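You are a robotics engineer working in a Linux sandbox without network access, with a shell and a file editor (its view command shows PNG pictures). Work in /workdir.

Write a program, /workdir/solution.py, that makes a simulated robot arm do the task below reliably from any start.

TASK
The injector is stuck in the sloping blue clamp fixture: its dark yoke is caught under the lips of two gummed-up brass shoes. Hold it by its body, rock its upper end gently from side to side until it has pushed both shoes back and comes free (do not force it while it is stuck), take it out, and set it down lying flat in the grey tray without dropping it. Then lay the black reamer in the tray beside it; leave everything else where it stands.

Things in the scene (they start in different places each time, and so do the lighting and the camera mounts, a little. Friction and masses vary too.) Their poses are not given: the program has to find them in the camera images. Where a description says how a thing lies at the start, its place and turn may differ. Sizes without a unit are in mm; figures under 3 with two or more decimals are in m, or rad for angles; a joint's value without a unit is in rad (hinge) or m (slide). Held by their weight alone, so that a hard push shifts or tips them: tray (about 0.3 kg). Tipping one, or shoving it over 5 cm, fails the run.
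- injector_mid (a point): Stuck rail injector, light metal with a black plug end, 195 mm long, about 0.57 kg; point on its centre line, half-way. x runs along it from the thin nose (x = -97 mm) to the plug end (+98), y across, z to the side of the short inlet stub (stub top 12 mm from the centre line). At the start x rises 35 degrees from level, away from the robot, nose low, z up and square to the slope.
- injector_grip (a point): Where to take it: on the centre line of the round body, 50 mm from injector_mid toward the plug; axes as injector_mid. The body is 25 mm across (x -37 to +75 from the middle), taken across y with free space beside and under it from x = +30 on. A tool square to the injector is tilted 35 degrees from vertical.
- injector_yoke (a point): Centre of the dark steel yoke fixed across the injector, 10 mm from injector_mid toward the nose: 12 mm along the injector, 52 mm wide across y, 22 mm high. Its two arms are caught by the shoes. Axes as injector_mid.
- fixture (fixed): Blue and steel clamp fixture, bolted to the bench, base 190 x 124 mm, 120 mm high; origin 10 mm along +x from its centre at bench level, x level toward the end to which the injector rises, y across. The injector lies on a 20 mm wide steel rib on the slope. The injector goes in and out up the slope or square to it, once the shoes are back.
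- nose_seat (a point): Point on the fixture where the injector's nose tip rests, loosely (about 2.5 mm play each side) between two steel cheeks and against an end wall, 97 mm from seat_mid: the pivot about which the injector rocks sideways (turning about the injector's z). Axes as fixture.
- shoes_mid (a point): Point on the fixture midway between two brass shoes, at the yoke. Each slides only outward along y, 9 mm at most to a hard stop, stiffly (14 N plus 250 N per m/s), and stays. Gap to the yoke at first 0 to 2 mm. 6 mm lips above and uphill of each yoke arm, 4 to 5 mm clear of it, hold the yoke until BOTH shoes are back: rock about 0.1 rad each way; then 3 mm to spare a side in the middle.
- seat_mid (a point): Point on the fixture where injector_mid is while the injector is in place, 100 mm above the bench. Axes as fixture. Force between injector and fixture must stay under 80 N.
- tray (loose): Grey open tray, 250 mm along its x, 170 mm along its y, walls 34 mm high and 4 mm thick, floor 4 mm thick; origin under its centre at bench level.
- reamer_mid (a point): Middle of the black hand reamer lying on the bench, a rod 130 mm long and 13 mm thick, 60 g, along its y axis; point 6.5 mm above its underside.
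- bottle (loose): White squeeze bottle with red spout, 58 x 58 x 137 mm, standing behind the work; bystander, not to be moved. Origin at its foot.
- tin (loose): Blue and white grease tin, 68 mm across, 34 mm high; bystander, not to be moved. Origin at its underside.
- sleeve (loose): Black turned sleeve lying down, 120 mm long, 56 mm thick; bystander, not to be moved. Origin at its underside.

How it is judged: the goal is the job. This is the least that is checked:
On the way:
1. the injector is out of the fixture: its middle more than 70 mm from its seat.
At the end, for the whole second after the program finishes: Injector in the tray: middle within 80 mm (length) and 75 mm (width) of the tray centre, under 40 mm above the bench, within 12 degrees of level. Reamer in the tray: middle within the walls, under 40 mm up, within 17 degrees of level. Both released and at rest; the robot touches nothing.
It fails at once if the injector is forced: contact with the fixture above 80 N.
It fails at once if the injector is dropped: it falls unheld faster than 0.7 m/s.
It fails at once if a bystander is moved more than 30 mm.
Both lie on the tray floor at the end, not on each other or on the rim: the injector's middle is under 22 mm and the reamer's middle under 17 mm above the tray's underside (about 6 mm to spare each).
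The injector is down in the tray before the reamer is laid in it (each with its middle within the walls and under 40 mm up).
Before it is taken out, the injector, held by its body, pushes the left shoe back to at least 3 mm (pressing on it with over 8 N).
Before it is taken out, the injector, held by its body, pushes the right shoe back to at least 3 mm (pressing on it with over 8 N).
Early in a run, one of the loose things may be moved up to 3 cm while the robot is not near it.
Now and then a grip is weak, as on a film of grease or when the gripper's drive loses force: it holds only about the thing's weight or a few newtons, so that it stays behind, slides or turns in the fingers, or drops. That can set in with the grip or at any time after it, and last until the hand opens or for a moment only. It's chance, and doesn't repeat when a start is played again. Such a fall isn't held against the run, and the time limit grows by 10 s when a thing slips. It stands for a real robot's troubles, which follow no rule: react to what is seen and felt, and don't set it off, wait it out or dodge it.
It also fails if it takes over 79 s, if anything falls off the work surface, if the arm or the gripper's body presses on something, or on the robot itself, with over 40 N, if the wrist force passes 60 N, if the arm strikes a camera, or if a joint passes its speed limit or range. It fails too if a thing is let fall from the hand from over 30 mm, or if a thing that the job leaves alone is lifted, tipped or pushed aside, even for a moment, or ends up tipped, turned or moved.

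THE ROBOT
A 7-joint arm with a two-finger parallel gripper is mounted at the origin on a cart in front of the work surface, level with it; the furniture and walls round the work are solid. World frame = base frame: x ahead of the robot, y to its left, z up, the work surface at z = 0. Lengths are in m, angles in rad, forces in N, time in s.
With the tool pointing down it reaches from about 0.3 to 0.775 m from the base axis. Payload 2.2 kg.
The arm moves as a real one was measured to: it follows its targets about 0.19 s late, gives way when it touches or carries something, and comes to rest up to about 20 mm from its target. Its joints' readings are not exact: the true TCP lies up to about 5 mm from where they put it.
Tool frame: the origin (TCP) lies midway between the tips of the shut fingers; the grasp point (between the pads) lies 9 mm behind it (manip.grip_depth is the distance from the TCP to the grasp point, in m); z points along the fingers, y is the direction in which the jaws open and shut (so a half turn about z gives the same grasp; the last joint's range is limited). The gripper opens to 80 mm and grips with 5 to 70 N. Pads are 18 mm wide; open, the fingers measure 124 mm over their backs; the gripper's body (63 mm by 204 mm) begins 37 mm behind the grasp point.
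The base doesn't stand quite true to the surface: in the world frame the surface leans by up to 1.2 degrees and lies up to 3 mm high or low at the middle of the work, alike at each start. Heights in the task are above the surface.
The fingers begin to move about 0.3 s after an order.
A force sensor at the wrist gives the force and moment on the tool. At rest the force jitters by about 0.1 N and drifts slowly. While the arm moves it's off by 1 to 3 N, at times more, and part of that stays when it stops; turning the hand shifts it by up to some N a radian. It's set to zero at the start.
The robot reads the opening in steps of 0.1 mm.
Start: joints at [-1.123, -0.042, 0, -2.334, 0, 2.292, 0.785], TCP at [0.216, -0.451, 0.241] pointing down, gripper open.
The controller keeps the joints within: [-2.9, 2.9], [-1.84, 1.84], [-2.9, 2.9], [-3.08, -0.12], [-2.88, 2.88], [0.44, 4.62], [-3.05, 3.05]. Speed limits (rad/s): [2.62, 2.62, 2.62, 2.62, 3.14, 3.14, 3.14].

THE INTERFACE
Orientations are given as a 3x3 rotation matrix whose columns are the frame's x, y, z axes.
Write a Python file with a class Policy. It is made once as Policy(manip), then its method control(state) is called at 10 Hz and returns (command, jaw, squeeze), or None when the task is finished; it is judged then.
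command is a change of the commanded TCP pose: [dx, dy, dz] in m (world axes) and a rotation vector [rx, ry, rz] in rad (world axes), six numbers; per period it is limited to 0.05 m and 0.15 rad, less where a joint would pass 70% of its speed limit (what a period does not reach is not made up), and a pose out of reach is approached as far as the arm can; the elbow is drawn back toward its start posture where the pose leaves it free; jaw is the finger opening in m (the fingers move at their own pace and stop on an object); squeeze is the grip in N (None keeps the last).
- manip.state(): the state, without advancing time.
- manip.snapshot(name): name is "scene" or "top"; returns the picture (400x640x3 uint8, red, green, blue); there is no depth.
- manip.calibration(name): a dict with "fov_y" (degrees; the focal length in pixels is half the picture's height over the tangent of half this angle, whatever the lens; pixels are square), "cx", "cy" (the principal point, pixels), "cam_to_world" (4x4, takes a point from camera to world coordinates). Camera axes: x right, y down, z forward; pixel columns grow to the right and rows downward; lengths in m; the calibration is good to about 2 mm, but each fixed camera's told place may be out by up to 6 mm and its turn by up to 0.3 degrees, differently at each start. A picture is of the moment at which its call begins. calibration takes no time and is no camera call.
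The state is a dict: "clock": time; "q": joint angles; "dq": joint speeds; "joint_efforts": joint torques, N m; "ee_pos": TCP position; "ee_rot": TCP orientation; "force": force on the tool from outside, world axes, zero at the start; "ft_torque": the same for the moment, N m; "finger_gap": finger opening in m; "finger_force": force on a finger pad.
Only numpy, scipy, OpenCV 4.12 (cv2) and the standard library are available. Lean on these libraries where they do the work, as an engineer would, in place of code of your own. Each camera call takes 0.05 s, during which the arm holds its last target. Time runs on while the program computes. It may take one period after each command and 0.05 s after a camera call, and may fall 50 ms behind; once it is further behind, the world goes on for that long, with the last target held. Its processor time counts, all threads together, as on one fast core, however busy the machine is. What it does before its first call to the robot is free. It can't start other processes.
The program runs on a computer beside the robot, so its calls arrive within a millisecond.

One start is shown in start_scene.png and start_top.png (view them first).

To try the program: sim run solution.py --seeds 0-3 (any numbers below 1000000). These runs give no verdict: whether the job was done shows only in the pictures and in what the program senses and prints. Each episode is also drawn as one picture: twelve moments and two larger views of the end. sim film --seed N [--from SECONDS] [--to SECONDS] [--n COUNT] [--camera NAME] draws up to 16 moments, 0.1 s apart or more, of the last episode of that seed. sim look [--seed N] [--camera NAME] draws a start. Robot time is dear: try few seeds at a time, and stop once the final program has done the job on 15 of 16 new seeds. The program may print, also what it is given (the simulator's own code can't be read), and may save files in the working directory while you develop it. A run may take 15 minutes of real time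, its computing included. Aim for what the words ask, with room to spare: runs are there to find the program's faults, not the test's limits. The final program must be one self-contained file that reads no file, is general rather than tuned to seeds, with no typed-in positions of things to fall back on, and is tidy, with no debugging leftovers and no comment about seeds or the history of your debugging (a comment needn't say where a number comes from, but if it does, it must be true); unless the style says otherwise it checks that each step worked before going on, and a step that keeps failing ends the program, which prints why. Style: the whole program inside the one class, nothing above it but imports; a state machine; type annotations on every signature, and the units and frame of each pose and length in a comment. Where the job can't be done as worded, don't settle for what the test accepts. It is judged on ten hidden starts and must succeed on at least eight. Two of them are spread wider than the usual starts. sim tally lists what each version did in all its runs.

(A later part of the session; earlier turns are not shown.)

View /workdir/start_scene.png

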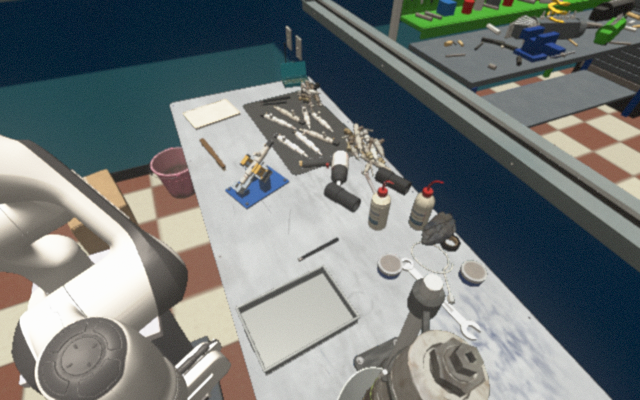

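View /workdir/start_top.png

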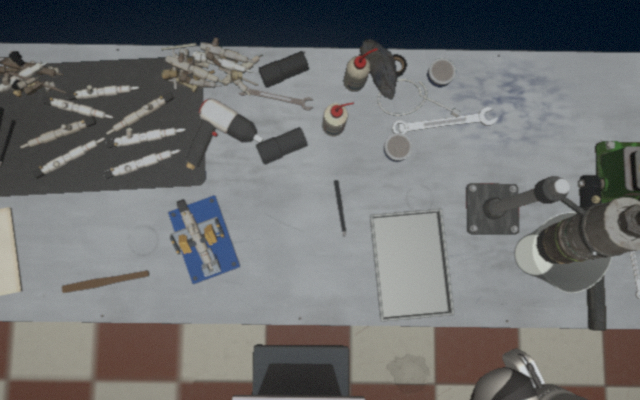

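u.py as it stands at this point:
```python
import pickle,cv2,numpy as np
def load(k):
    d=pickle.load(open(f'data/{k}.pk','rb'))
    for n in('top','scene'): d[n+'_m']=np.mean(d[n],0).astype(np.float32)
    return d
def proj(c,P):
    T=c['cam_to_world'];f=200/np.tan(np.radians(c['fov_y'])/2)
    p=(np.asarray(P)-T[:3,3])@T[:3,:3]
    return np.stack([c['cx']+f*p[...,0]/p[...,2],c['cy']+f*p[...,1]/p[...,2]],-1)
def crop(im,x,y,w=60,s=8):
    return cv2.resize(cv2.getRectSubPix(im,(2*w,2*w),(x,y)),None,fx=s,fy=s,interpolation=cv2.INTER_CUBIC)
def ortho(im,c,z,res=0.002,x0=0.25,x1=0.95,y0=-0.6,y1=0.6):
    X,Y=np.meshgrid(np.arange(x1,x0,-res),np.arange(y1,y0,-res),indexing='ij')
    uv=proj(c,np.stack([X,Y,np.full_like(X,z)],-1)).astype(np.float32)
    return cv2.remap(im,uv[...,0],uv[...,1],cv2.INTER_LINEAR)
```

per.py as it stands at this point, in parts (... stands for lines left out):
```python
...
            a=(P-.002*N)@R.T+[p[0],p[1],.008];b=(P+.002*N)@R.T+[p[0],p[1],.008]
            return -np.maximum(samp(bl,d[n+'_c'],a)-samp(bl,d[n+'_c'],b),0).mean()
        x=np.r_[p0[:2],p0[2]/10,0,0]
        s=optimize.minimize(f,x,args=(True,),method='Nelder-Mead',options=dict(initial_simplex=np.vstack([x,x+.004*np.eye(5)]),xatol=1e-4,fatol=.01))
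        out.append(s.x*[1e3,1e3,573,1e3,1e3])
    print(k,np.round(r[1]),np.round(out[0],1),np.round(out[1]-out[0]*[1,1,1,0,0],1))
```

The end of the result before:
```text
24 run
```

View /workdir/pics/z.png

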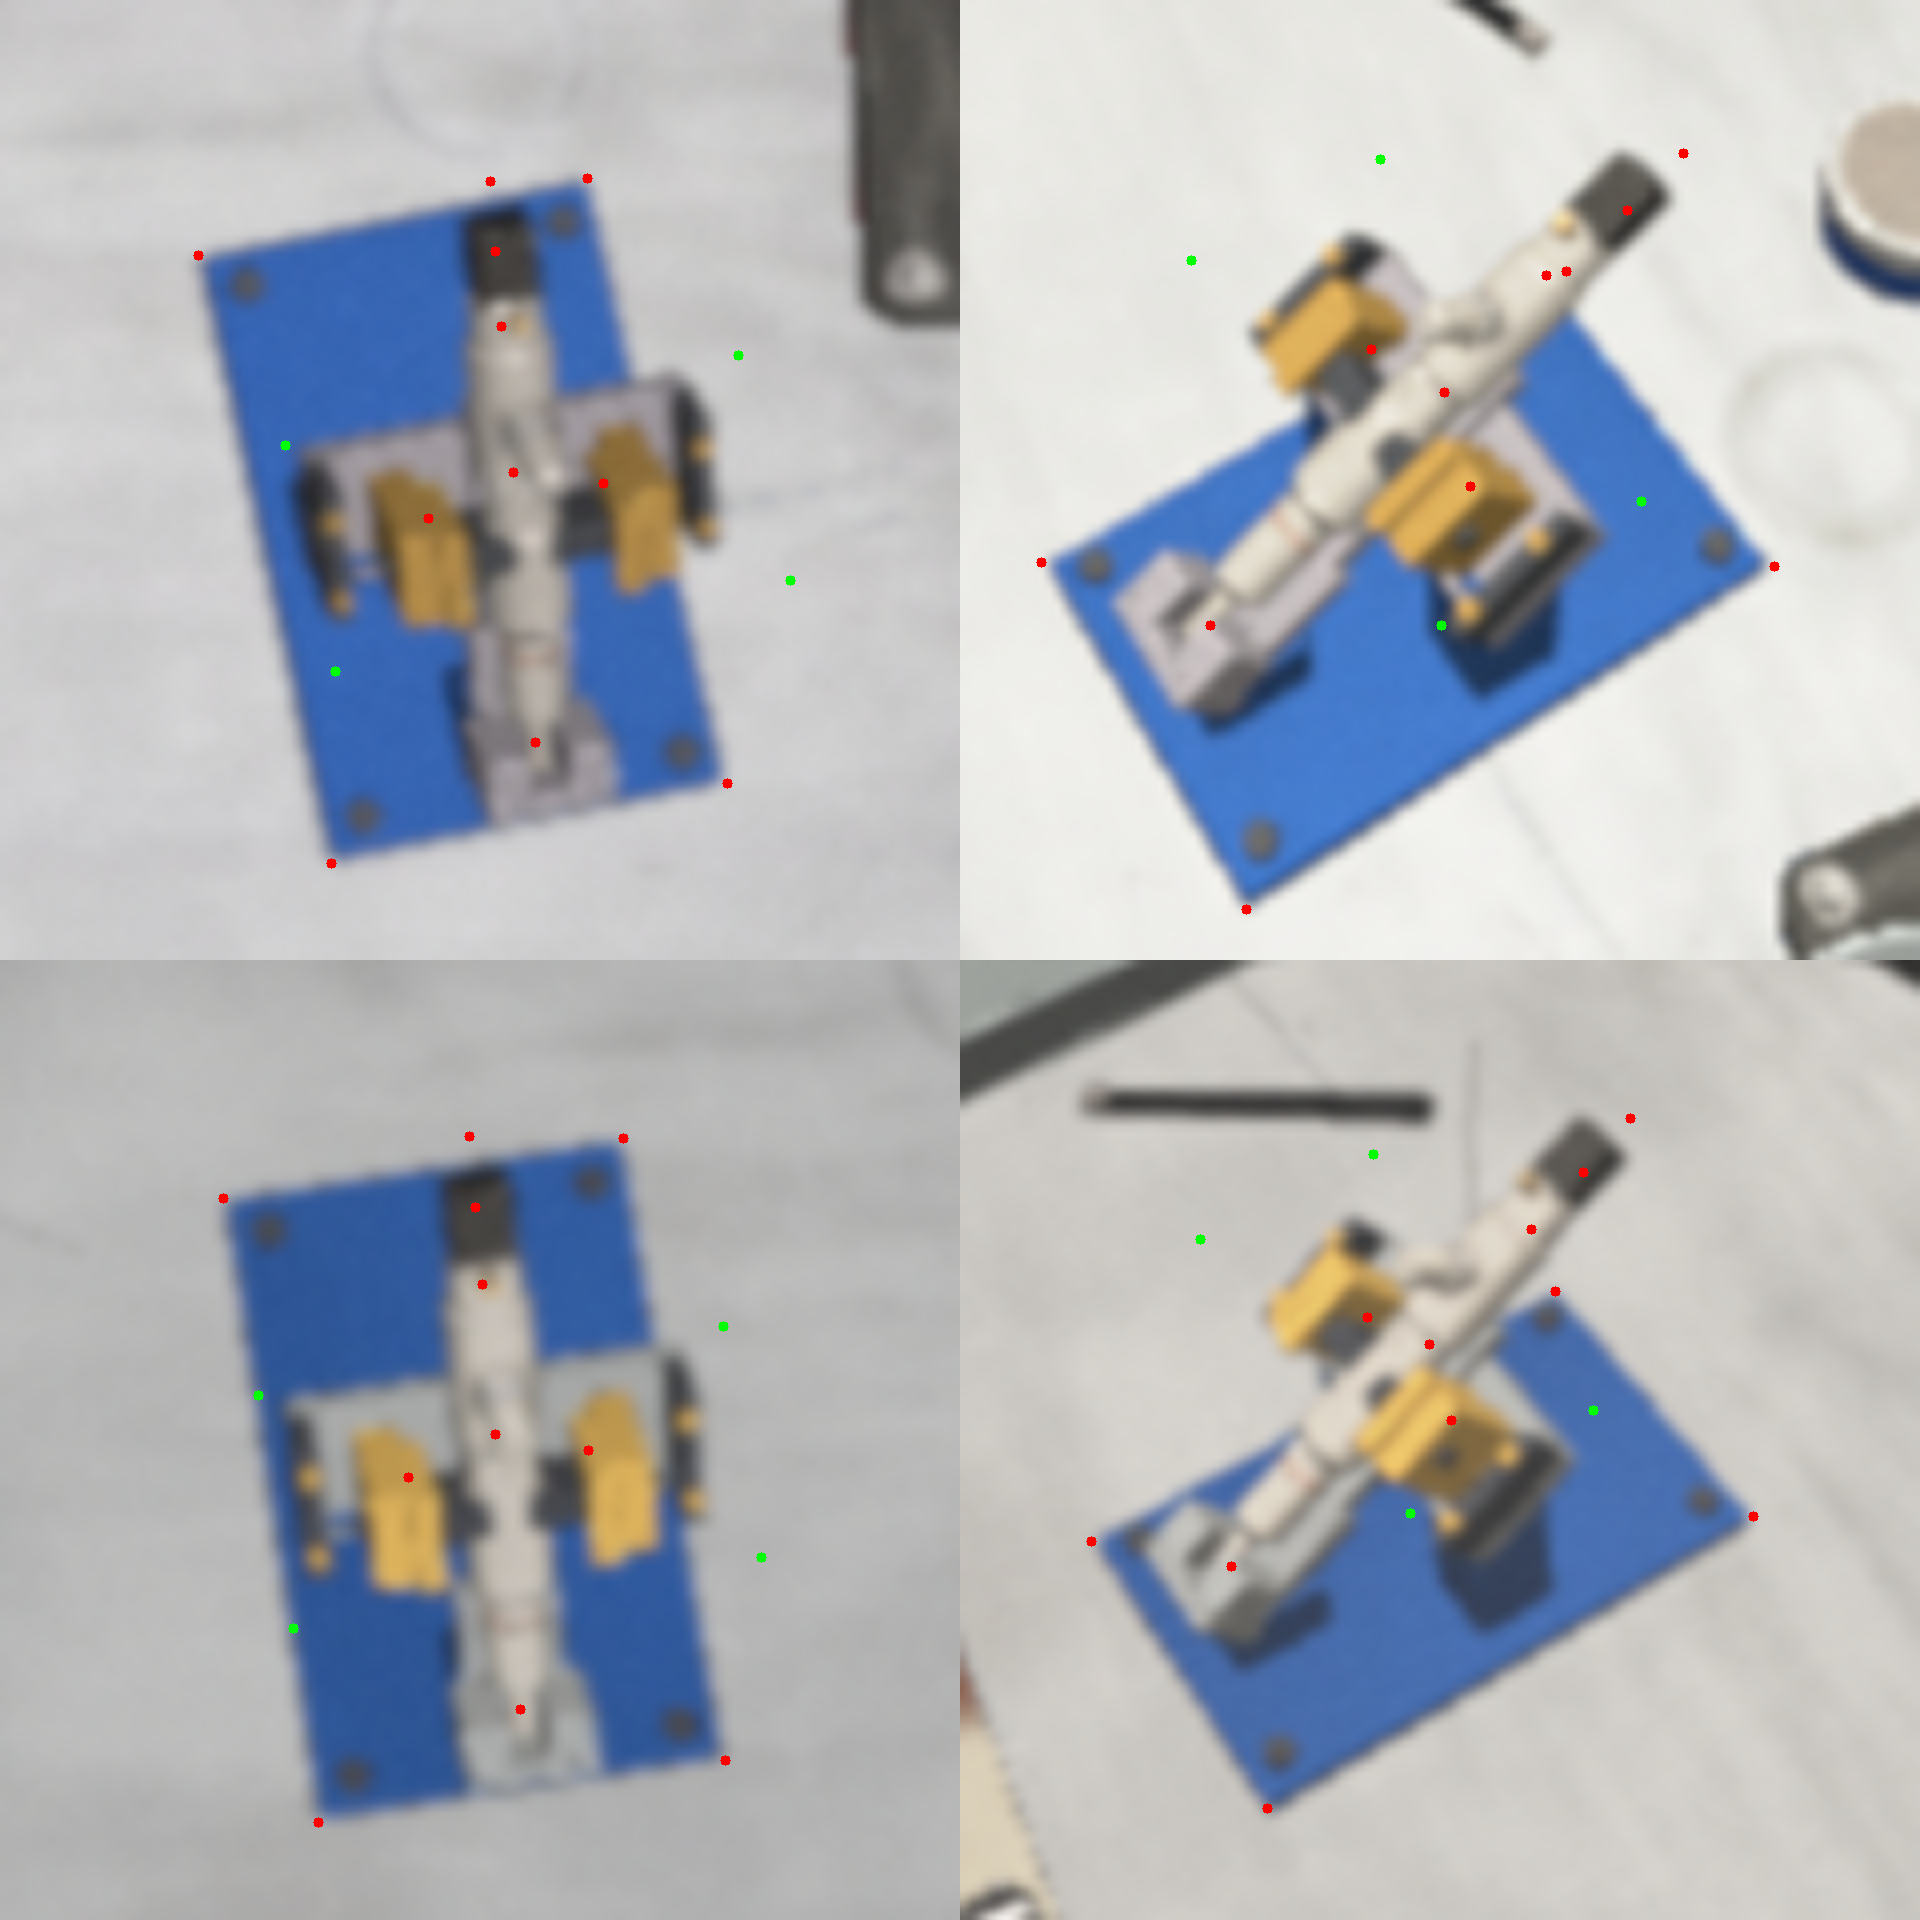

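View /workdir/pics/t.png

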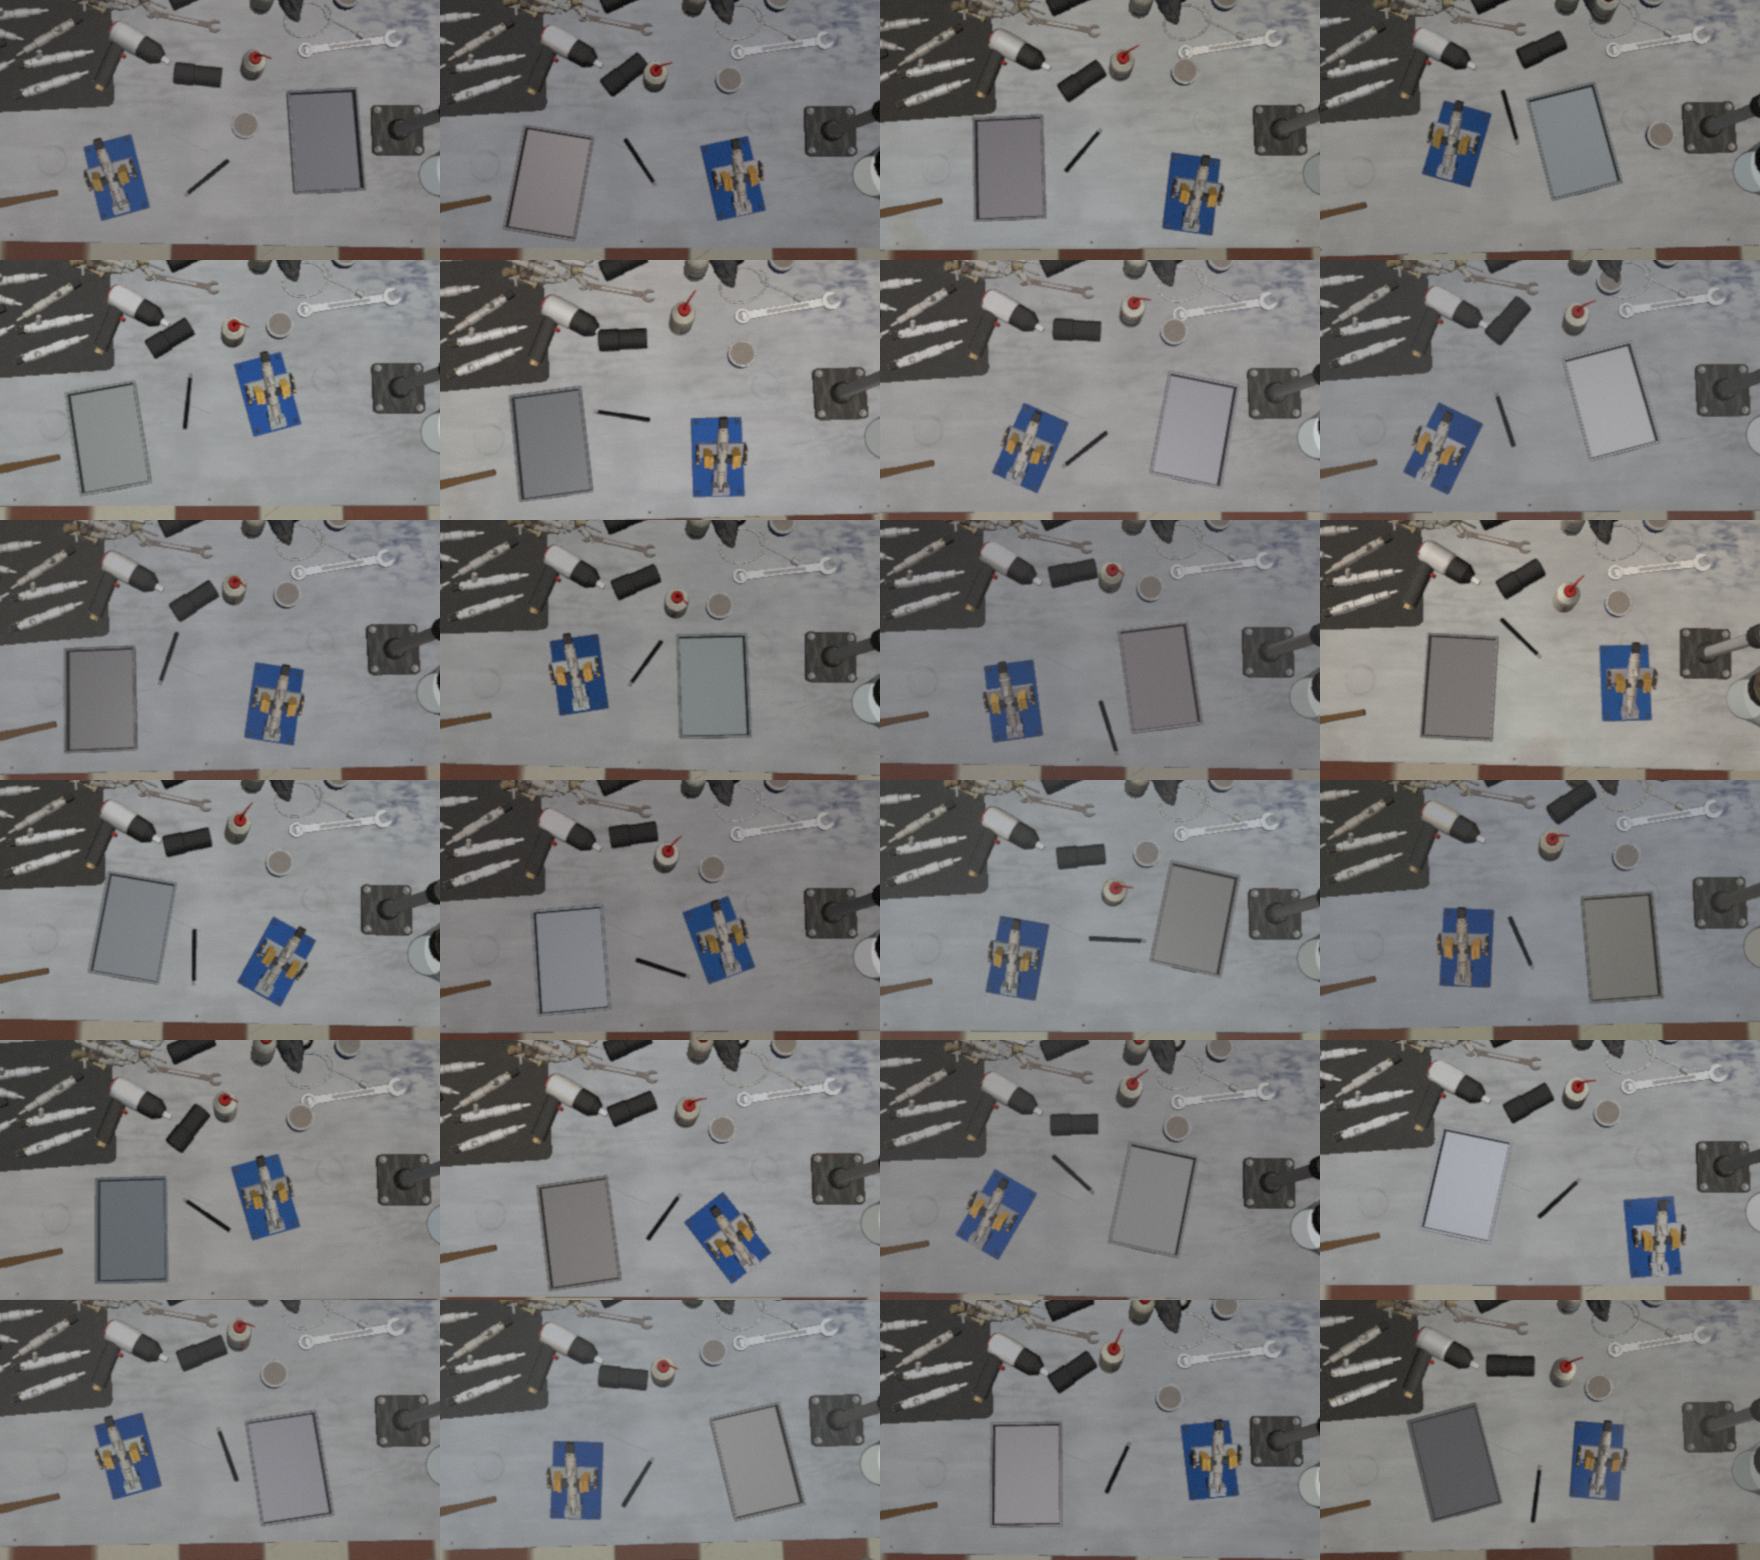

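```bash
cd /workdir; cat > solution.py <<'E'
import itertools
from collections import Counter, deque
from typing import Any, Callable, Generator, Optional

import cv2
import numpy as np
from scipy import ndimage, optimize
from scipy.spatial.transform import Rotation


class Policy:
    """Rocks the injector out of its clamp, then lays it and the reamer in the tray.

    A state machine: each state is a generator that yields once per control period and
    returns the name of the next state.

    Units are m, rad, N and s. Positions and forces are in the world frame unless a comment
    says otherwise. A hand pose is the grasp point and the tool's rotation in the world.
    A planar pose is (x, y, yaw) in the world. Heights are above the bench.
    """

    class Trouble(Exception):
        """A step did not work; the argument says why."""

    PERIOD = 0.1  # s
    LAG = 3  # periods from a command to the motion it causes
    MAX_TRIES = 4  # failures of one state that end the program

    UP = np.array([0.0, 0.0, 1.0])
    TOOL_IN_OBJECT = Rotation.from_euler("x", np.pi)  # tool x along the object, z into it

    # Bench map: rows along world x, columns along world y (m).
    CELL = 0.004
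    MAP_X = np.arange(0.26, 0.86, CELL)
    MAP_Y = np.arange(-0.56, 0.56, CELL)

    # Fixture (m, rad), in a level frame at the centre of its base plate.
    PLATE = (0.190, 0.124)
    PLATE_TOP = 0.008
    SEAT_HEIGHT = 0.100
    SLOPE = np.radians(35.0)
    TALL_PARTS = ((-0.040, 0.025, 0.064), (-0.095, 0.035, 0.022))  # x from, x to, half width

    # Injector (m), along its own x from its middle.
    GRIP_X = 0.050
    NOSE_X = -0.097
    BODY_RADIUS = 0.0125

    # Reamer and tray (m).
    ROD_RADIUS = 0.0065
    ROD_LENGTH = 0.130
    TRAY = (0.250, 0.170)
    TRAY_WALL = 0.004
    TRAY_HEIGHT = 0.034
    INJECTOR_LANE = 0.024  # from the tray's centre line, along the tray's y
    REAMER_LANE = 0.036  # the same, on the other side

    # Hand.
    PALM = (0.063, 0.204)  # m, tool x and y
    FINGER = (0.020, 0.022)  # m, width and thickness
    TRAVEL_HEIGHT = 0.19  # m, grasp point; clears the bottle and the fixture
    LOOK_X = 0.28  # m, world x at which the arm is out of the top camera's way

    # Forces (N).
    TOUCH = 2.5
    BUMP = 18.0
    ROCK_FORCE = 19.0
    FIRM = 70.0

    def __init__(self, manip: Any) -> None:
        self.manip = manip
        self.depth = float(manip.grip_depth)  # m, TCP to grasp point
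        self.cameras = {name: manip.calibration(name) for name in ("top", "scene")}
        self.states = {
            "locate": self._locate, "gauge": self._gauge, "grip": self._grip,
            "rock": self._rock, "extract": self._extract, "carry": self._carry,
            "lay": self._lay, "survey": self._survey, "pick": self._pick,
        }
        self.failures: Counter = Counter()
        self.machine = self._run()
        self.jaw = 0.0  # m
        self.squeeze = 20.0  # N
        self.history: deque = deque(maxlen=self.LAG)  # last commanded hand poses
        self.trim = np.zeros(3)  # m, added to the goal to cancel sag and friction
        self.trim_turn = np.zeros(3)  # rad, the same for the rotation (world axes)
        self.trimming = True
        self.tare = np.zeros(6)  # N and N m, the wrench read with the hand free and empty
        self.camera_shift = np.zeros(3)  # planar correction from the top camera to the arm
        self.thing = "injector"  # the thing being worked on
        self.freed = False

    # ------------------------------------------------------------------ control loop

    def control(self, state: dict) -> Optional[tuple]:
        self.state = state
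        self.rot = Rotation.from_matrix(state["ee_rot"])
        self.pos = state["ee_pos"] - self.depth * state["ee_rot"][:, 2]
        self.force = state["force"] - self.tare[:3]
        self.gap = state["finger_gap"]
        if not self.history:
            self.goal, self.goal_rot = self.pos.copy(), self.rot
            self.history.extend([(self.pos.copy(), self.rot)] * self.LAG)
        try:
            next(self.machine)
        except StopIteration:
            return None
        return self._command(), self.jaw, self.squeeze

    def _command(self) -> np.ndarray:
        """Change of the commanded TCP pose that brings the hand to the goal pose."""
        (old, old_rot), (last, last_rot) = self.history[0], self.history[-1]
        slow = np.linalg.norm(last - old) < 0.015 and (last_rot * old_rot.inv()).magnitude() < 0.04
        if self.trimming and slow:
            self.trim += 0.4 * (np.clip(old - self.pos, -0.03, 0.03) - self.trim)
            lag = np.clip((old_rot * self.rot.inv()).as_rotvec(), -0.06, 0.06)
            self.trim_turn += 0.2 * (lag - self.trim_turn)
        pos, rot = self.goal + self.trim, Rotation.from_rotvec(self.trim_turn) * self.goal_rot
        self.history.append((pos, rot))
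        tip = self.depth * self.UP
        shift = pos + rot.apply(tip) - last - last_rot.apply(tip)
        return np.r_[shift, (rot * last_rot.inv()).as_rotvec()]

    def _run(self) -> Generator[None, None, None]:
        name = "locate"
        while name != "done":
            try:
                name = yield from self.states[name]()
            except self.Trouble as trouble:
                self.failures[name] += 1
                print(f"{self.state['clock']:.1f} s, {name}: {trouble}")
                if self.failures[name] >= self.MAX_TRIES:
                    print(f"Giving up: '{name}' keeps failing ({trouble}).")
                    return
                name = yield from self._recover(name)
        print("The injector and the reamer are in the tray.")

    # ------------------------------------------------------------------ states

    def _locate(self) -> Generator[None, None, str]:
        """Find the fixture with both cameras, and the tray."""
        yield
        top, scene = self._photo("top"), self._photo("scene")
        seen, score = self._search(self._blueness(top), self._plate_model(), np.pi)
        if score < 0.4:
            raise self.Trouble("no blue fixture in view")
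        other, score = self._refine(self._blueness(scene), self._plate_model(), seen, "scene")
        if score > 0.3 and np.linalg.norm(other[:2] - seen[:2]) < 0.025:
            self.camera_shift[:2] = (other[:2] - seen[:2]) / 2
        self.fixture = seen + self.camera_shift
        self.tray = self._find_tray(top)
        self.first_view = top
        # Axes of the seated injector, and its grip point.
        self.slope = Rotation.from_euler("ZY", [self.fixture[2], -self.SLOPE])
        self.seat_grip = (np.r_[self.fixture[:2], self.SEAT_HEIGHT]
                          + self.slope.apply([self.GRIP_X, 0, 0]))
        return "gauge"

    def _gauge(self) -> Generator[None, None, str]:
        """Touch the top of the injector's body with shut fingers to learn how deep to grip."""
        normal = self.slope.apply(self.UP)
        rot = self.slope * self.TOOL_IN_OBJECT
        on_top = self.seat_grip + (self.BODY_RADIUS + self.depth) * normal
        self.jaw = 0.0
        yield from self._move(on_top + 0.06 * normal, rot)
        yield from self._move(on_top + 0.016 * normal, rot, speed=0.08)
        yield from self._settle(0.002)
        self._zero_force()
        if not (yield from self._feel(-normal, 0.032, 0.015, self.TOUCH)):
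            raise self.Trouble("the fingers did not meet the injector")
        self.seat_grip += normal * ((self.pos - on_top) @ normal)
        yield from self._move(self.pos + 0.010 * normal, rot, speed=0.05)
        return "grip"

    def _grip(self) -> Generator[None, None, str]:
        """Take the seated injector by its body, giving way sideways as the fingers shut."""
        _, across, normal = self.slope.as_matrix().T
        self.jaw = 0.062
        yield from self._wait(lambda: self.gap > 0.048, 2.0)
        yield from self._move(self.seat_grip - 0.001 * normal, self.slope * self.TOOL_IN_OBJECT,
                              speed=0.05)
        yield from self._settle(0.0015)
        self._zero_force()
        self.trimming = False
        yield from self._shut(2 * self.BODY_RADIUS, self.FIRM, across)
        return "rock"

    def _rock(self) -> Generator[None, None, str]:
        """Swing the injector about its nose to the stop of each shoe, then to the middle."""
        across = self.slope.apply([0, 1, 0])
        self.trimming = False
        self.rock_origin, self.rock_height = self.pos.copy(), self.pos[2]
        left = yield from self._swing(1.0)
        right = yield from self._swing(-1.0)
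        if left - right < 0.028:
            raise self.Trouble(f"the injector rocks only {1e3 * (left - right):.0f} mm")
        middle = self.rock_origin + across * (left + right) / 2
        offset = across * ((middle - self.seat_grip) @ across)
        self.seat_grip += offset
        self.camera_shift[:2] += offset[:2]
        self.fixture[:2] += offset[:2]
        self.trim += self.goal - middle - across * ((self.goal - middle) @ across)
        self.goal = middle + across * ((self.goal - middle) @ across)
        self.trim -= across * (self.trim @ across)
        yield from self._move(middle, self.slope * self.TOOL_IN_OBJECT, speed=0.05, limit=35.0)
        self.trimming = True
        yield from self._wait(lambda: abs((self.pos - middle) @ across) < 0.001, 1.5)
        self.freed = True
        return "extract"

    def _extract(self) -> Generator[None, None, str]:
        """Lift the injector square to the slope, stopping if a lip still holds it."""
        normal = self.slope.apply(self.UP)
        self._update_tray()
        start = self.goal.copy()
        try:
            yield from self._move(start + 0.018 * normal, self.goal_rot, speed=0.02, limit=16.0)
            yield from self._move(start + 0.050 * normal, self.goal_rot, speed=0.06, limit=16.0)
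        except self.Trouble:
            self.freed = False
            raise
        yield from self._wait(None, 0.4)
        self._check_hold()
        if self.force[2] > -3.0:
            raise self.Trouble("the injector's weight did not come with the hand")
        self.overhang = self.GRIP_X
        return "carry"

    def _carry(self) -> Generator[None, None, str]:
        """Bring the held thing, level, over its place in the tray."""
        spot, rot = self._plan_lay()
        if self.pos[2] < self.TRAVEL_HEIGHT - 0.005:
            yield from self._move(np.r_[self.goal[:2], self.TRAVEL_HEIGHT], self.goal_rot,
                                  watch=self._check_hold)
        yield from self._move(np.r_[spot, self.TRAVEL_HEIGHT], rot, watch=self._check_hold)
        return "lay"

    def _lay(self) -> Generator[None, None, str]:
        """Lower the held thing until the tray's floor bears it, and let go."""
        radius = self._radius()
        rest = self.TRAY_WALL + radius  # height of the grasp point with the thing lying
        yield from self._move(np.r_[self.goal[:2], rest + 0.022], self.goal_rot, speed=0.15,
                              watch=self._check_hold)
        yield from self._settle(0.002)
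        if not (yield from self._feel(-self.UP, 0.040, 0.02, 4.5)):
            raise self.Trouble("the tray's floor was not felt")
        if self.pos[2] > rest + 0.015:
            raise self.Trouble("stopped above the tray's floor")
        yield from self._release(2 * radius + 0.014)
        return "survey"

    def _survey(self) -> Generator[None, None, str]:
        """Stand clear, see where things lie and choose what to do next."""
        self.trimming = True
        yield from self._move(np.r_[self.goal[:2], self.TRAVEL_HEIGHT], self.goal_rot, limit=35.0)
        look = np.array([self.LOOK_X, np.copysign(0.2, self.tray[1]), self.TRAVEL_HEIGHT + 0.02])
        yield from self._move(look, self.TOOL_IN_OBJECT)
        yield from self._wait(None, 0.3)
        self._zero_force()
        top = self._photo("top")
        self.tray = self._find_tray(top)
        self.view = top
        self.thing = "reamer"
        self.target = self._find_reamer(top)
        return "done" if self._in_tray(self.target) else "pick"

    def _pick(self) -> Generator[None, None, str]:
        """Take a thing that lies flat, with the fingertips just above what it lies on."""
        radius = self._radius()
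        spot, rot, self.overhang = self._plan_pick()
        self.jaw = 2 * radius + 0.030
        yield from self._move(np.r_[spot, self.TRAVEL_HEIGHT], rot)
        yield from self._move(np.r_[spot, self.depth + 0.022], rot, speed=0.15, limit=10.0)
        yield from self._settle(0.002)
        if not (yield from self._feel(-self.UP, 0.040, 0.018, self.TOUCH)):
            raise self.Trouble("the bench was not felt")
        if self.pos[2] > self.depth + 0.009:
            raise self.Trouble("a finger landed on something")
        self.goal = self.pos + 0.0015 * self.UP
        self.trim[2] += 0.005
        yield from self._shut(2 * radius, 30.0, rot.apply([0, 1, 0]))
        return "carry"

    def _recover(self, failed: str) -> Generator[None, None, str]:
        """Get into a safe condition after a failed state; returns the state to go on with."""
        yield
        return "done"

    # ------------------------------------------------------------------ motion

    def _move(self, pos: np.ndarray, rot: Rotation, speed: float = 0.25, limit: float = BUMP,
              watch: Optional[Callable[[], None]] = None) -> Generator[None, None, None]:
        """Go smoothly to a hand pose at a mean speed (m/s), under a force limit (N)."""
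        start, start_rot = self.goal.copy(), self.goal_rot
        turn = (rot * start_rot.inv()).as_rotvec()
        duration = max(np.linalg.norm(pos - start) / speed, np.linalg.norm(turn) / 0.7, 0.4)
        for phase in np.linspace(0, np.pi, int(np.ceil(duration / self.PERIOD)) + 1)[1:]:
            share = (1 - np.cos(phase)) / 2
            self.goal = start + share * (pos - start)
            self.goal_rot = Rotation.from_rotvec(share * turn) * start_rot
            yield
            if watch:
                watch()
            if np.linalg.norm(self.force) > limit:
                raise self.Trouble(f"the hand met {np.linalg.norm(self.force):.0f} N on its way")

    def _wait(self, done: Optional[Callable[[], bool]], timeout: float
              ) -> Generator[None, None, bool]:
        """Hold the goal until the condition is true or the time (s) is over."""
        for _ in range(round(timeout / self.PERIOD)):
            yield
            if done and done():
                return True
        return False

    def _settle(self, tolerance: float) -> Generator[None, None, None]:
        """Give the hand time to come within a distance (m) of its goal."""
        yield from self._wait(None, self.LAG * self.PERIOD)
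        yield from self._wait(lambda: np.linalg.norm(self.pos - self.goal) < tolerance
                              or np.linalg.norm(self.force) > 10.0, 1.0)

    def _feel(self, direction: np.ndarray, reach: float, speed: float, force: float
              ) -> Generator[None, None, bool]:
        """Creep up to `reach` (m) along a world direction; true once `force` (N) resists."""
        before = self.force.copy()
        for _ in range(round(reach / speed / self.PERIOD)):
            self.goal = self.goal + direction * speed * self.PERIOD
            yield
            if (before - self.force) @ direction > force:
                self.goal = self.goal + direction * ((self.pos - self.goal) @ direction)
                return True
        return False

    def _shut(self, width: float, squeeze: float, across: np.ndarray
              ) -> Generator[None, None, None]:
        """Shut the fingers on a thing of this width (m), yielding along a world direction."""
        self.jaw, self.squeeze = 0.0, squeeze
        gaps: deque = deque(maxlen=3)
        for step in range(30):
            yield
            push = self.force @ across
            if abs(push) > 1.5:
                self.goal = self.goal + across * np.clip(0.0003 * push, -0.002, 0.002)
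            gaps.append(self.gap)
            if step > 5 and np.ptp(gaps) < 0.0003:
                break
        if abs(self.gap - width) > 0.004:
            raise self.Trouble(f"the fingers shut to {1e3 * self.gap:.1f} mm")
        self.held_gap = self.gap

    def _release(self, opening: float) -> Generator[None, None, None]:
        """Open the fingers to a gap (m) with the hand still."""
        self.trimming = False
        self.jaw = opening
        yield from self._wait(lambda: self.gap > opening - 0.003, 1.5)

    def _swing(self, side: float) -> Generator[None, None, float]:
        """Rock toward one side (+1 is left) until a shoe is at its stop.

        Returns where the hand then is: m along the fixture's y from `rock_origin`.
        """
        along, across, normal = self.slope.as_matrix().T
        lever = self.GRIP_X - self.NOSE_X
        offsets: deque = deque(maxlen=4)
        for _ in range(70):
            offset = (self.pos - self.rock_origin) @ across
            offsets.append(offset)
            push = -side * (self.force @ across)
            if push > 0.85 * self.ROCK_FORCE and len(offsets) == 4 and np.ptp(offsets) < 0.0007:
                return offset
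            step = side * across * np.clip(0.0003 * (self.ROCK_FORCE - push), -0.003, 0.003)
            for axis in (along, normal):
                step += axis * np.clip(0.00015 * (self.force @ axis - 1.0), -0.001, 0.001)
            self.goal = self.goal + step
            self.goal_rot = (self.slope * Rotation.from_euler("z", offset / lever)
                             * self.TOOL_IN_OBJECT)
            yield
            self._check_hold()
        raise self.Trouble("no stop was felt")

    def _zero_force(self) -> None:
        self.tare = np.r_[self.state["force"], self.state["ft_torque"]]
        self.force = np.zeros(3)

    def _check_hold(self) -> None:
        if abs(self.gap - self.held_gap) > 0.004:
            raise self.Trouble(f"the {self.thing} slipped")

    def _radius(self) -> float:
        return self.BODY_RADIUS if self.thing == "injector" else self.ROD_RADIUS

    # ------------------------------------------------------------------ planning

    def _plan_pick(self) -> tuple:
        """Grasp with the most room: world x, y, tool rotation, and m from the thing's middle."""
        tall, low = self._clearance_maps()
        opening = 2 * self._radius() + 0.030
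        fingers = self._box(self.FINGER[0], opening + 2 * self.FINGER[1])
        options = []
        for shift, skew in itertools.product(np.arange(-0.04, 0.041, 0.01),
                                             np.radians([0, -12, 12, -24, 24, -36, 36])):
            pose = np.r_[self._place([[shift, 0, 0]], self.target)[0, :2], self.target[2] + skew]
            swung = self._box(self.ROD_LENGTH, 2 * self.ROD_RADIUS) - [shift, 0, 0]
            room = (min(self._room(tall, self._box(*self.PALM), pose), 0.025)
                    + min(self._room(low, fingers, pose), 0.010)
                    + min(self._room(low, swung, pose), 0.005))
            options.append((room - 0.1 * abs(shift) - 0.015 * abs(skew), shift, pose))
        _, shift, pose = max(options, key=lambda option: option[0])
        return pose[:2], self._downward(pose[2]), shift

    def _plan_lay(self) -> tuple:
        """World x, y and tool rotation that put the held thing in its lane of the tray."""
        if self.thing == "injector":
            self.side = -np.sign(self.tray[1])
            lane = self.side * self.INJECTOR_LANE
            spot = self._place([[self.overhang, lane, 0]], self.tray)[0]
        else:
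            spot = self._place([[0.025 + self.overhang, -self.side * self.REAMER_LANE, 0]], self.tray)[0]
        return spot[:2], self._downward(self.tray[2])

    def _downward(self, yaw: float) -> Rotation:
        return Rotation.from_euler("z", yaw) * self.TOOL_IN_OBJECT

    def _clearance_maps(self) -> tuple:
        """Signed distance (m) to what the palm could hit, and to what the fingers could hit."""
        grid = self._grid(0.0)
        flat = self._rectify(self.view, 0.03)
        bench = np.median(flat[len(flat) // 6:len(flat) // 2].reshape(-1, 3), axis=0)
        dark = (flat.max(axis=2) < 0.55 * bench.max()).astype(np.uint8)
        tall = cv2.morphologyEx(dark, cv2.MORPH_OPEN, np.ones((7, 7))) > 0
        local = self._local(grid, self.tray)
        tall &= ~self._within(local, *self.TRAY)
        low = (self._within(local, *self.TRAY)
               & ~self._within(local, *np.subtract(self.TRAY, 4 * self.TRAY_WALL)))
        local = self._local(grid, self.fixture)
        tall &= ~self._within(local, *np.add(self.PLATE, 0.03))
        low |= self._within(local, *self.PLATE)
        for start, end, half in self.TALL_PARTS:
            tall |= self._within(local - [(start + end) / 2, 0], end - start, 2 * half)
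        high = self._rectify(self.view, 0.12)
        red = (high[..., 0] > 2.0 * high[..., 1] + 10).astype(np.uint8)
        red[self.MAP_X < 0.35] = 0
        cap = cv2.morphologyEx(red, cv2.MORPH_OPEN, np.ones((3, 3))) > 0
        if cap.any():
            tall |= ndimage.distance_transform_edt(~cap) * self.CELL < 0.024
        return tuple(self.CELL * (ndimage.distance_transform_edt(~mask)
                                  - ndimage.distance_transform_edt(mask))
                     for mask in (tall, tall | low))

    def _room(self, distances: np.ndarray, points: np.ndarray, pose: np.ndarray) -> float:
        """Least clearance (m) of points, given in the frame of a planar pose."""
        world = self._place(points, pose)
        cells = (world[:, :2] - [self.MAP_X[0], self.MAP_Y[0]]) / self.CELL
        return float(ndimage.map_coordinates(distances, cells.T, order=1, mode="nearest").min())

    def _in_tray(self, pose: np.ndarray) -> bool:
        ends = self._place([[-self.ROD_LENGTH / 2, 0, 0], [self.ROD_LENGTH / 2, 0, 0]], pose)
        return bool(self._within(self._local(ends, self.tray), *self.TRAY).all())

    # ------------------------------------------------------------------ finding things
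    # A model is (points, weights) in the thing's level frame, m. Its score at a planar pose
    # is the weighted sum of a feature picture at the points: about 1 for a perfect match.

    def _find_tray(self, top: np.ndarray) -> np.ndarray:
        pose, score = self._search(self._darkness(top, 7, 0.0, 0.2), self._tray_model(), np.pi)
        if score < 0.3:
            raise self.Trouble("no tray in view")
        return pose + self.camera_shift

    def _update_tray(self) -> None:
        """Look at the tray again, as it may have been moved; the arm may hide part of it."""
        try:
            pose = self._find_tray(self._photo("top"))
        except self.Trouble:
            return
        if np.linalg.norm(pose[:2] - self.tray[:2]) < 0.06:
            self.tray = pose

    def _find_reamer(self, top: np.ndarray) -> np.ndarray:
        axis = self._box(0.112, 0.004, self.ROD_RADIUS)
        around = self._outline(0.140, 0.028, self.ROD_RADIUS)
        ends = np.vstack([self._box(0.012, 0.004, self.ROD_RADIUS) + [x, 0, 0]
                          for x in (-0.072, 0.072)])
        model = self._model((axis, 1.0), (around, -0.7), (ends, -0.5))
        pose, score = self._search(self._darkness(top, 11, 0.2, 0.6), model, np.pi)
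        if score < 0.45:
            raise self.Trouble("no reamer in view")
        return pose + self.camera_shift

    def _plate_model(self) -> tuple:
        inner = self._outline(*np.subtract(self.PLATE, 0.006), self.PLATE_TOP)
        outer = self._outline(*np.add(self.PLATE, 0.006), self.PLATE_TOP)
        return self._model((inner, 1.0), (outer, -1.0))

    def _tray_model(self) -> tuple:
        """The upright faces of the walls are darker than the floor and the bench."""
        size, height = np.subtract(self.TRAY, 1.5 * self.TRAY_WALL), self.TRAY_HEIGHT / 2
        return self._model((self._outline(*size, height), 1.0),
                           (self._outline(*(size - 0.02), height), -0.5),
                           (self._outline(*(size + 0.02), height), -0.5))

    def _search(self, feature: np.ndarray, model: tuple, span: float) -> tuple:
        """Best planar pose on the whole bench, with yaw within +-span/2, and its score."""
        points, weights = model
        flat = self._rectify(cv2.GaussianBlur(feature, (0, 0), 0.8), points[:, 2].mean())
        half = int(np.abs(points[:, :2]).sum(axis=1).max() / self.CELL) + 1
        edges = (np.arange(-half, half + 2) - 0.5) * self.CELL
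        peaks = []
        for yaw in np.arange(-span / 2, span / 2, np.radians(4)):
            turned = self._place(points, np.array([0, 0, yaw]))
            kernel = np.histogram2d(turned[:, 0], turned[:, 1], edges, weights=weights)[0]
            scores = cv2.filter2D(flat, -1, kernel, borderType=cv2.BORDER_CONSTANT)
            _, score, _, (column, row) = cv2.minMaxLoc(scores)
            peaks.append((score, self.MAP_X[row], self.MAP_Y[column], yaw))
        fits = [self._refine(feature, model, np.array(peak[1:]), "top")
                for peak in sorted(peaks)[-2:]]
        return max(fits, key=lambda fit: fit[1])

    def _refine(self, feature: np.ndarray, model: tuple, guess: np.ndarray, camera: str) -> tuple:
        """Best planar pose near a guess, and its score."""
        points, weights = model
        smooth = cv2.GaussianBlur(feature, (0, 0), 0.7)

        def cost(pose: np.ndarray) -> float:
            pixels = self._project(self._place(points, pose), camera)
            return -weights @ ndimage.map_coordinates(smooth, pixels.T[::-1], order=1)

        simplex = np.vstack([guess, guess + np.diag([0.005, 0.005, 0.04])])
        fit = optimize.minimize(cost, guess, method="Nelder-Mead",
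                                options={"initial_simplex": simplex, "xatol": 5e-4, "fatol": 1e-3})
        return fit.x, -fit.fun

    # ------------------------------------------------------------------ pictures and geometry

    def _photo(self, camera: str) -> np.ndarray:
        return np.mean([self.manip.snapshot(camera) for _ in range(2)], axis=0, dtype=np.float32)

    @staticmethod
    def _blueness(image: np.ndarray) -> np.ndarray:
        excess = image[..., 2] - image[..., 0]
        return np.clip(excess / 80.0, 0, 1)

    @staticmethod
    def _darkness(image: np.ndarray, width: int, low: float, high: float) -> np.ndarray:
        """0 to 1 as the log contrast of dark marks under `width` pixels goes from low to high."""
        level = np.log(image.mean(axis=2) + 10)
        contrast = cv2.morphologyEx(level, cv2.MORPH_BLACKHAT, np.ones((width, width)))
        return np.clip((contrast - low) / (high - low), 0, 1)

    def _project(self, points: np.ndarray, camera: str) -> np.ndarray:
        """World points to pixels (column, row)."""
        calibration = self.cameras[camera]
        pose = np.asarray(calibration["cam_to_world"])
        local = (points - pose[:3, 3]) @ pose[:3, :3]
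        focal = 200.0 / np.tan(np.radians(calibration["fov_y"]) / 2)
        return focal * local[..., :2] / local[..., 2:] + [calibration["cx"], calibration["cy"]]

    def _grid(self, height: float) -> np.ndarray:
        x, y = np.meshgrid(self.MAP_X, self.MAP_Y, indexing="ij")
        return np.dstack([x, y, np.full_like(x, height)])

    def _rectify(self, image: np.ndarray, height: float) -> np.ndarray:
        """A top picture resampled on the bench map, true for things at this height (m)."""
        pixels = self._project(self._grid(height), "top").astype(np.float32)
        return cv2.remap(image, pixels, None, cv2.INTER_LINEAR, borderMode=cv2.BORDER_REPLICATE)

    @staticmethod
    def _model(*parts: tuple) -> tuple:
        """Join (points, total weight) parts."""
        return (np.vstack([points for points, _ in parts]),
                np.concatenate([np.full(len(points), w / len(points)) for points, w in parts]))

    @staticmethod
    def _box(length: float, width: float, height: float = 0.0) -> np.ndarray:
        """Points that fill a centred, level rectangle (m)."""
        x, y = (np.linspace(-size / 2, size / 2, int(size / 0.004) + 2) for size in (length, width))
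        return np.stack(np.meshgrid(x, y, [height]), axis=-1).reshape(-1, 3)

    @classmethod
    def _outline(cls, length: float, width: float, height: float) -> np.ndarray:
        """Points on the edge of a centred, level rectangle (m)."""
        points = cls._box(length, width, height)
        return points[~cls._within(points, length - 0.001, width - 0.001)]

    @staticmethod
    def _within(points: np.ndarray, length: float, width: float) -> np.ndarray:
        return (np.abs(points[..., 0]) < length / 2) & (np.abs(points[..., 1]) < width / 2)

    @staticmethod
    def _place(points: Any, pose: np.ndarray) -> np.ndarray:
        """Points from the frame of a planar pose to the world."""
        return Rotation.from_rotvec([0, 0, pose[2]]).apply(points) + [pose[0], pose[1], 0]

    @staticmethod
    def _local(points: np.ndarray, pose: np.ndarray) -> np.ndarray:
        """x, y of world points in the frame of a planar pose."""
        cos, sin = np.cos(pose[2]), np.sin(pose[2])
        return (points[..., :2] - pose[:2]) @ np.array([[cos, -sin], [sin, cos]])
E
cat > off.py <<'E'
from u import *
import time,sys
from solution import Policy
class M:
    grip_depth=.0088
    def __init__(s,d): s.d=d;s.i=0
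    def calibration(s,n): return s.d[n+'_c']
    def snapshot(s,n): s.i+=1;return s.d[n][s.i%4]
class P(Policy):
    def _refine(s,*a):
        r=super()._refine(*a);s.sc.append(round(r[1],2));return r
ims=[]
for k in range(36):
    d=load(k);p=P(M(d));p.sc=[];t=time.process_time()
    list(p._locate());t1=time.process_time();p.view=p.first_view;p.thing='reamer';p.target=p._find_reamer(p.view);t2=time.process_time()
    spot,rot,sh=p._plan_pick()[:3];t3=time.process_time();yaw=rot.as_euler('ZYX')[0]
    tall,low=p._clearance_maps();pose=np.r_[spot,yaw]
    print(k,np.array(p.sc),np.round(p.camera_shift*1e3,1),'t',np.round([t1-t,t2-t1,t3-t2],2),'shift',round(sh,2),'skew',round(np.degrees(yaw-p.target[2])),'room',round(p._room(tall,p._box(*p.PALM),pose),3))
    im=(p.view*1.3).clip(0,255).astype(np.uint8)
    def dr(P,c):
        for u in p._project(P,'top'): cv2.circle(im,tuple(np.round(u).astype(int)),0,c,-1)
    dr(p._grid(0)[tall<0],(255,0,255))
    dr(p._place(p._outline(.19,.124,.008),p.fixture-p.camera_shift),(255,255,0))
    dr(p._place(p._outline(.25,.17,.034),p.tray-p.camera_shift),(255,0,0))
    dr(p._place(p._outline(.13,.013,.006),p.target-p.camera_shift),(0,255,0))
    dr(p._place(p._outline(.063,.204,0),pose),(0,0,255))
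    ims.append(im[80:340,130:500])
cv2.imwrite('pics/t.png',np.vstack([np.hstack(ims[i:i+5]+[ims[0]*0]*(5-len(ims[i:i+5]))) for i in range(0,36,5)])[...,::-1])
E
python3 off.py
```

View /workdir/pics/t.png

```text
0 [0.59 0.59 0.43 0.72 0.72 0.91 0.91] [-2.2  0.7  0. ] t [0.84 0.38 0.11] shift 0.0 skew 0 room 0.044
1 [0.54 0.54 0.27 0.78 0.78 0.93 0.93] [0. 0. 0.] t [0.74 0.4  0.11] shift 0.0 skew 0 room 0.066
2 [0.58 0.58 0.65 0.87 0.87 0.92 0.92] [-0.3  1.1  0. ] t [0.85 0.31 0.09] shift 0.0 skew 0 room 0.08
3 [0.53 0.53 0.63 0.87 0.87 0.93 0.93] [-0.1 -4.6  0. ] t [0.79 0.39 0.12] shift 0.0 skew 0 room 0.061
4 [0.51 0.51 0.41 0.8  0.8  0.91 0.91] [-4.3 -0.3  0. ] t [0.92 0.42 0.14] shift 0.02 skew 0 room 0.034
5 [0.53 0.53 0.42 0.75 0.75 0.92 0.92] [-2.  -2.5  0. ] t [0.81 0.37 0.12] shift 0.03 skew -36 room 0.021
6 [0.55 0.55 0.58 0.85 0.85 0.92 0.92] [-0.7 -0.6  0. ] t [0.76 0.38 0.09] shift 0.0 skew 0 room 0.047
Traceback (most recent call last):
  File "/workdir/off.py", line 15, in <module>
    list(p._locate());t1=time.process_time();p.view=p.first_view;p.thing='reamer';p.target=p._find_reamer(p.view);t2=time.process_time()
    ~~~~^^^^^^^^^^^^^
  File "/workdir/solution.py", line 145, in _locate
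    raise self.Trouble("no blue fixture in view")
solution.Policy.Trouble: no blue fixture in view
```

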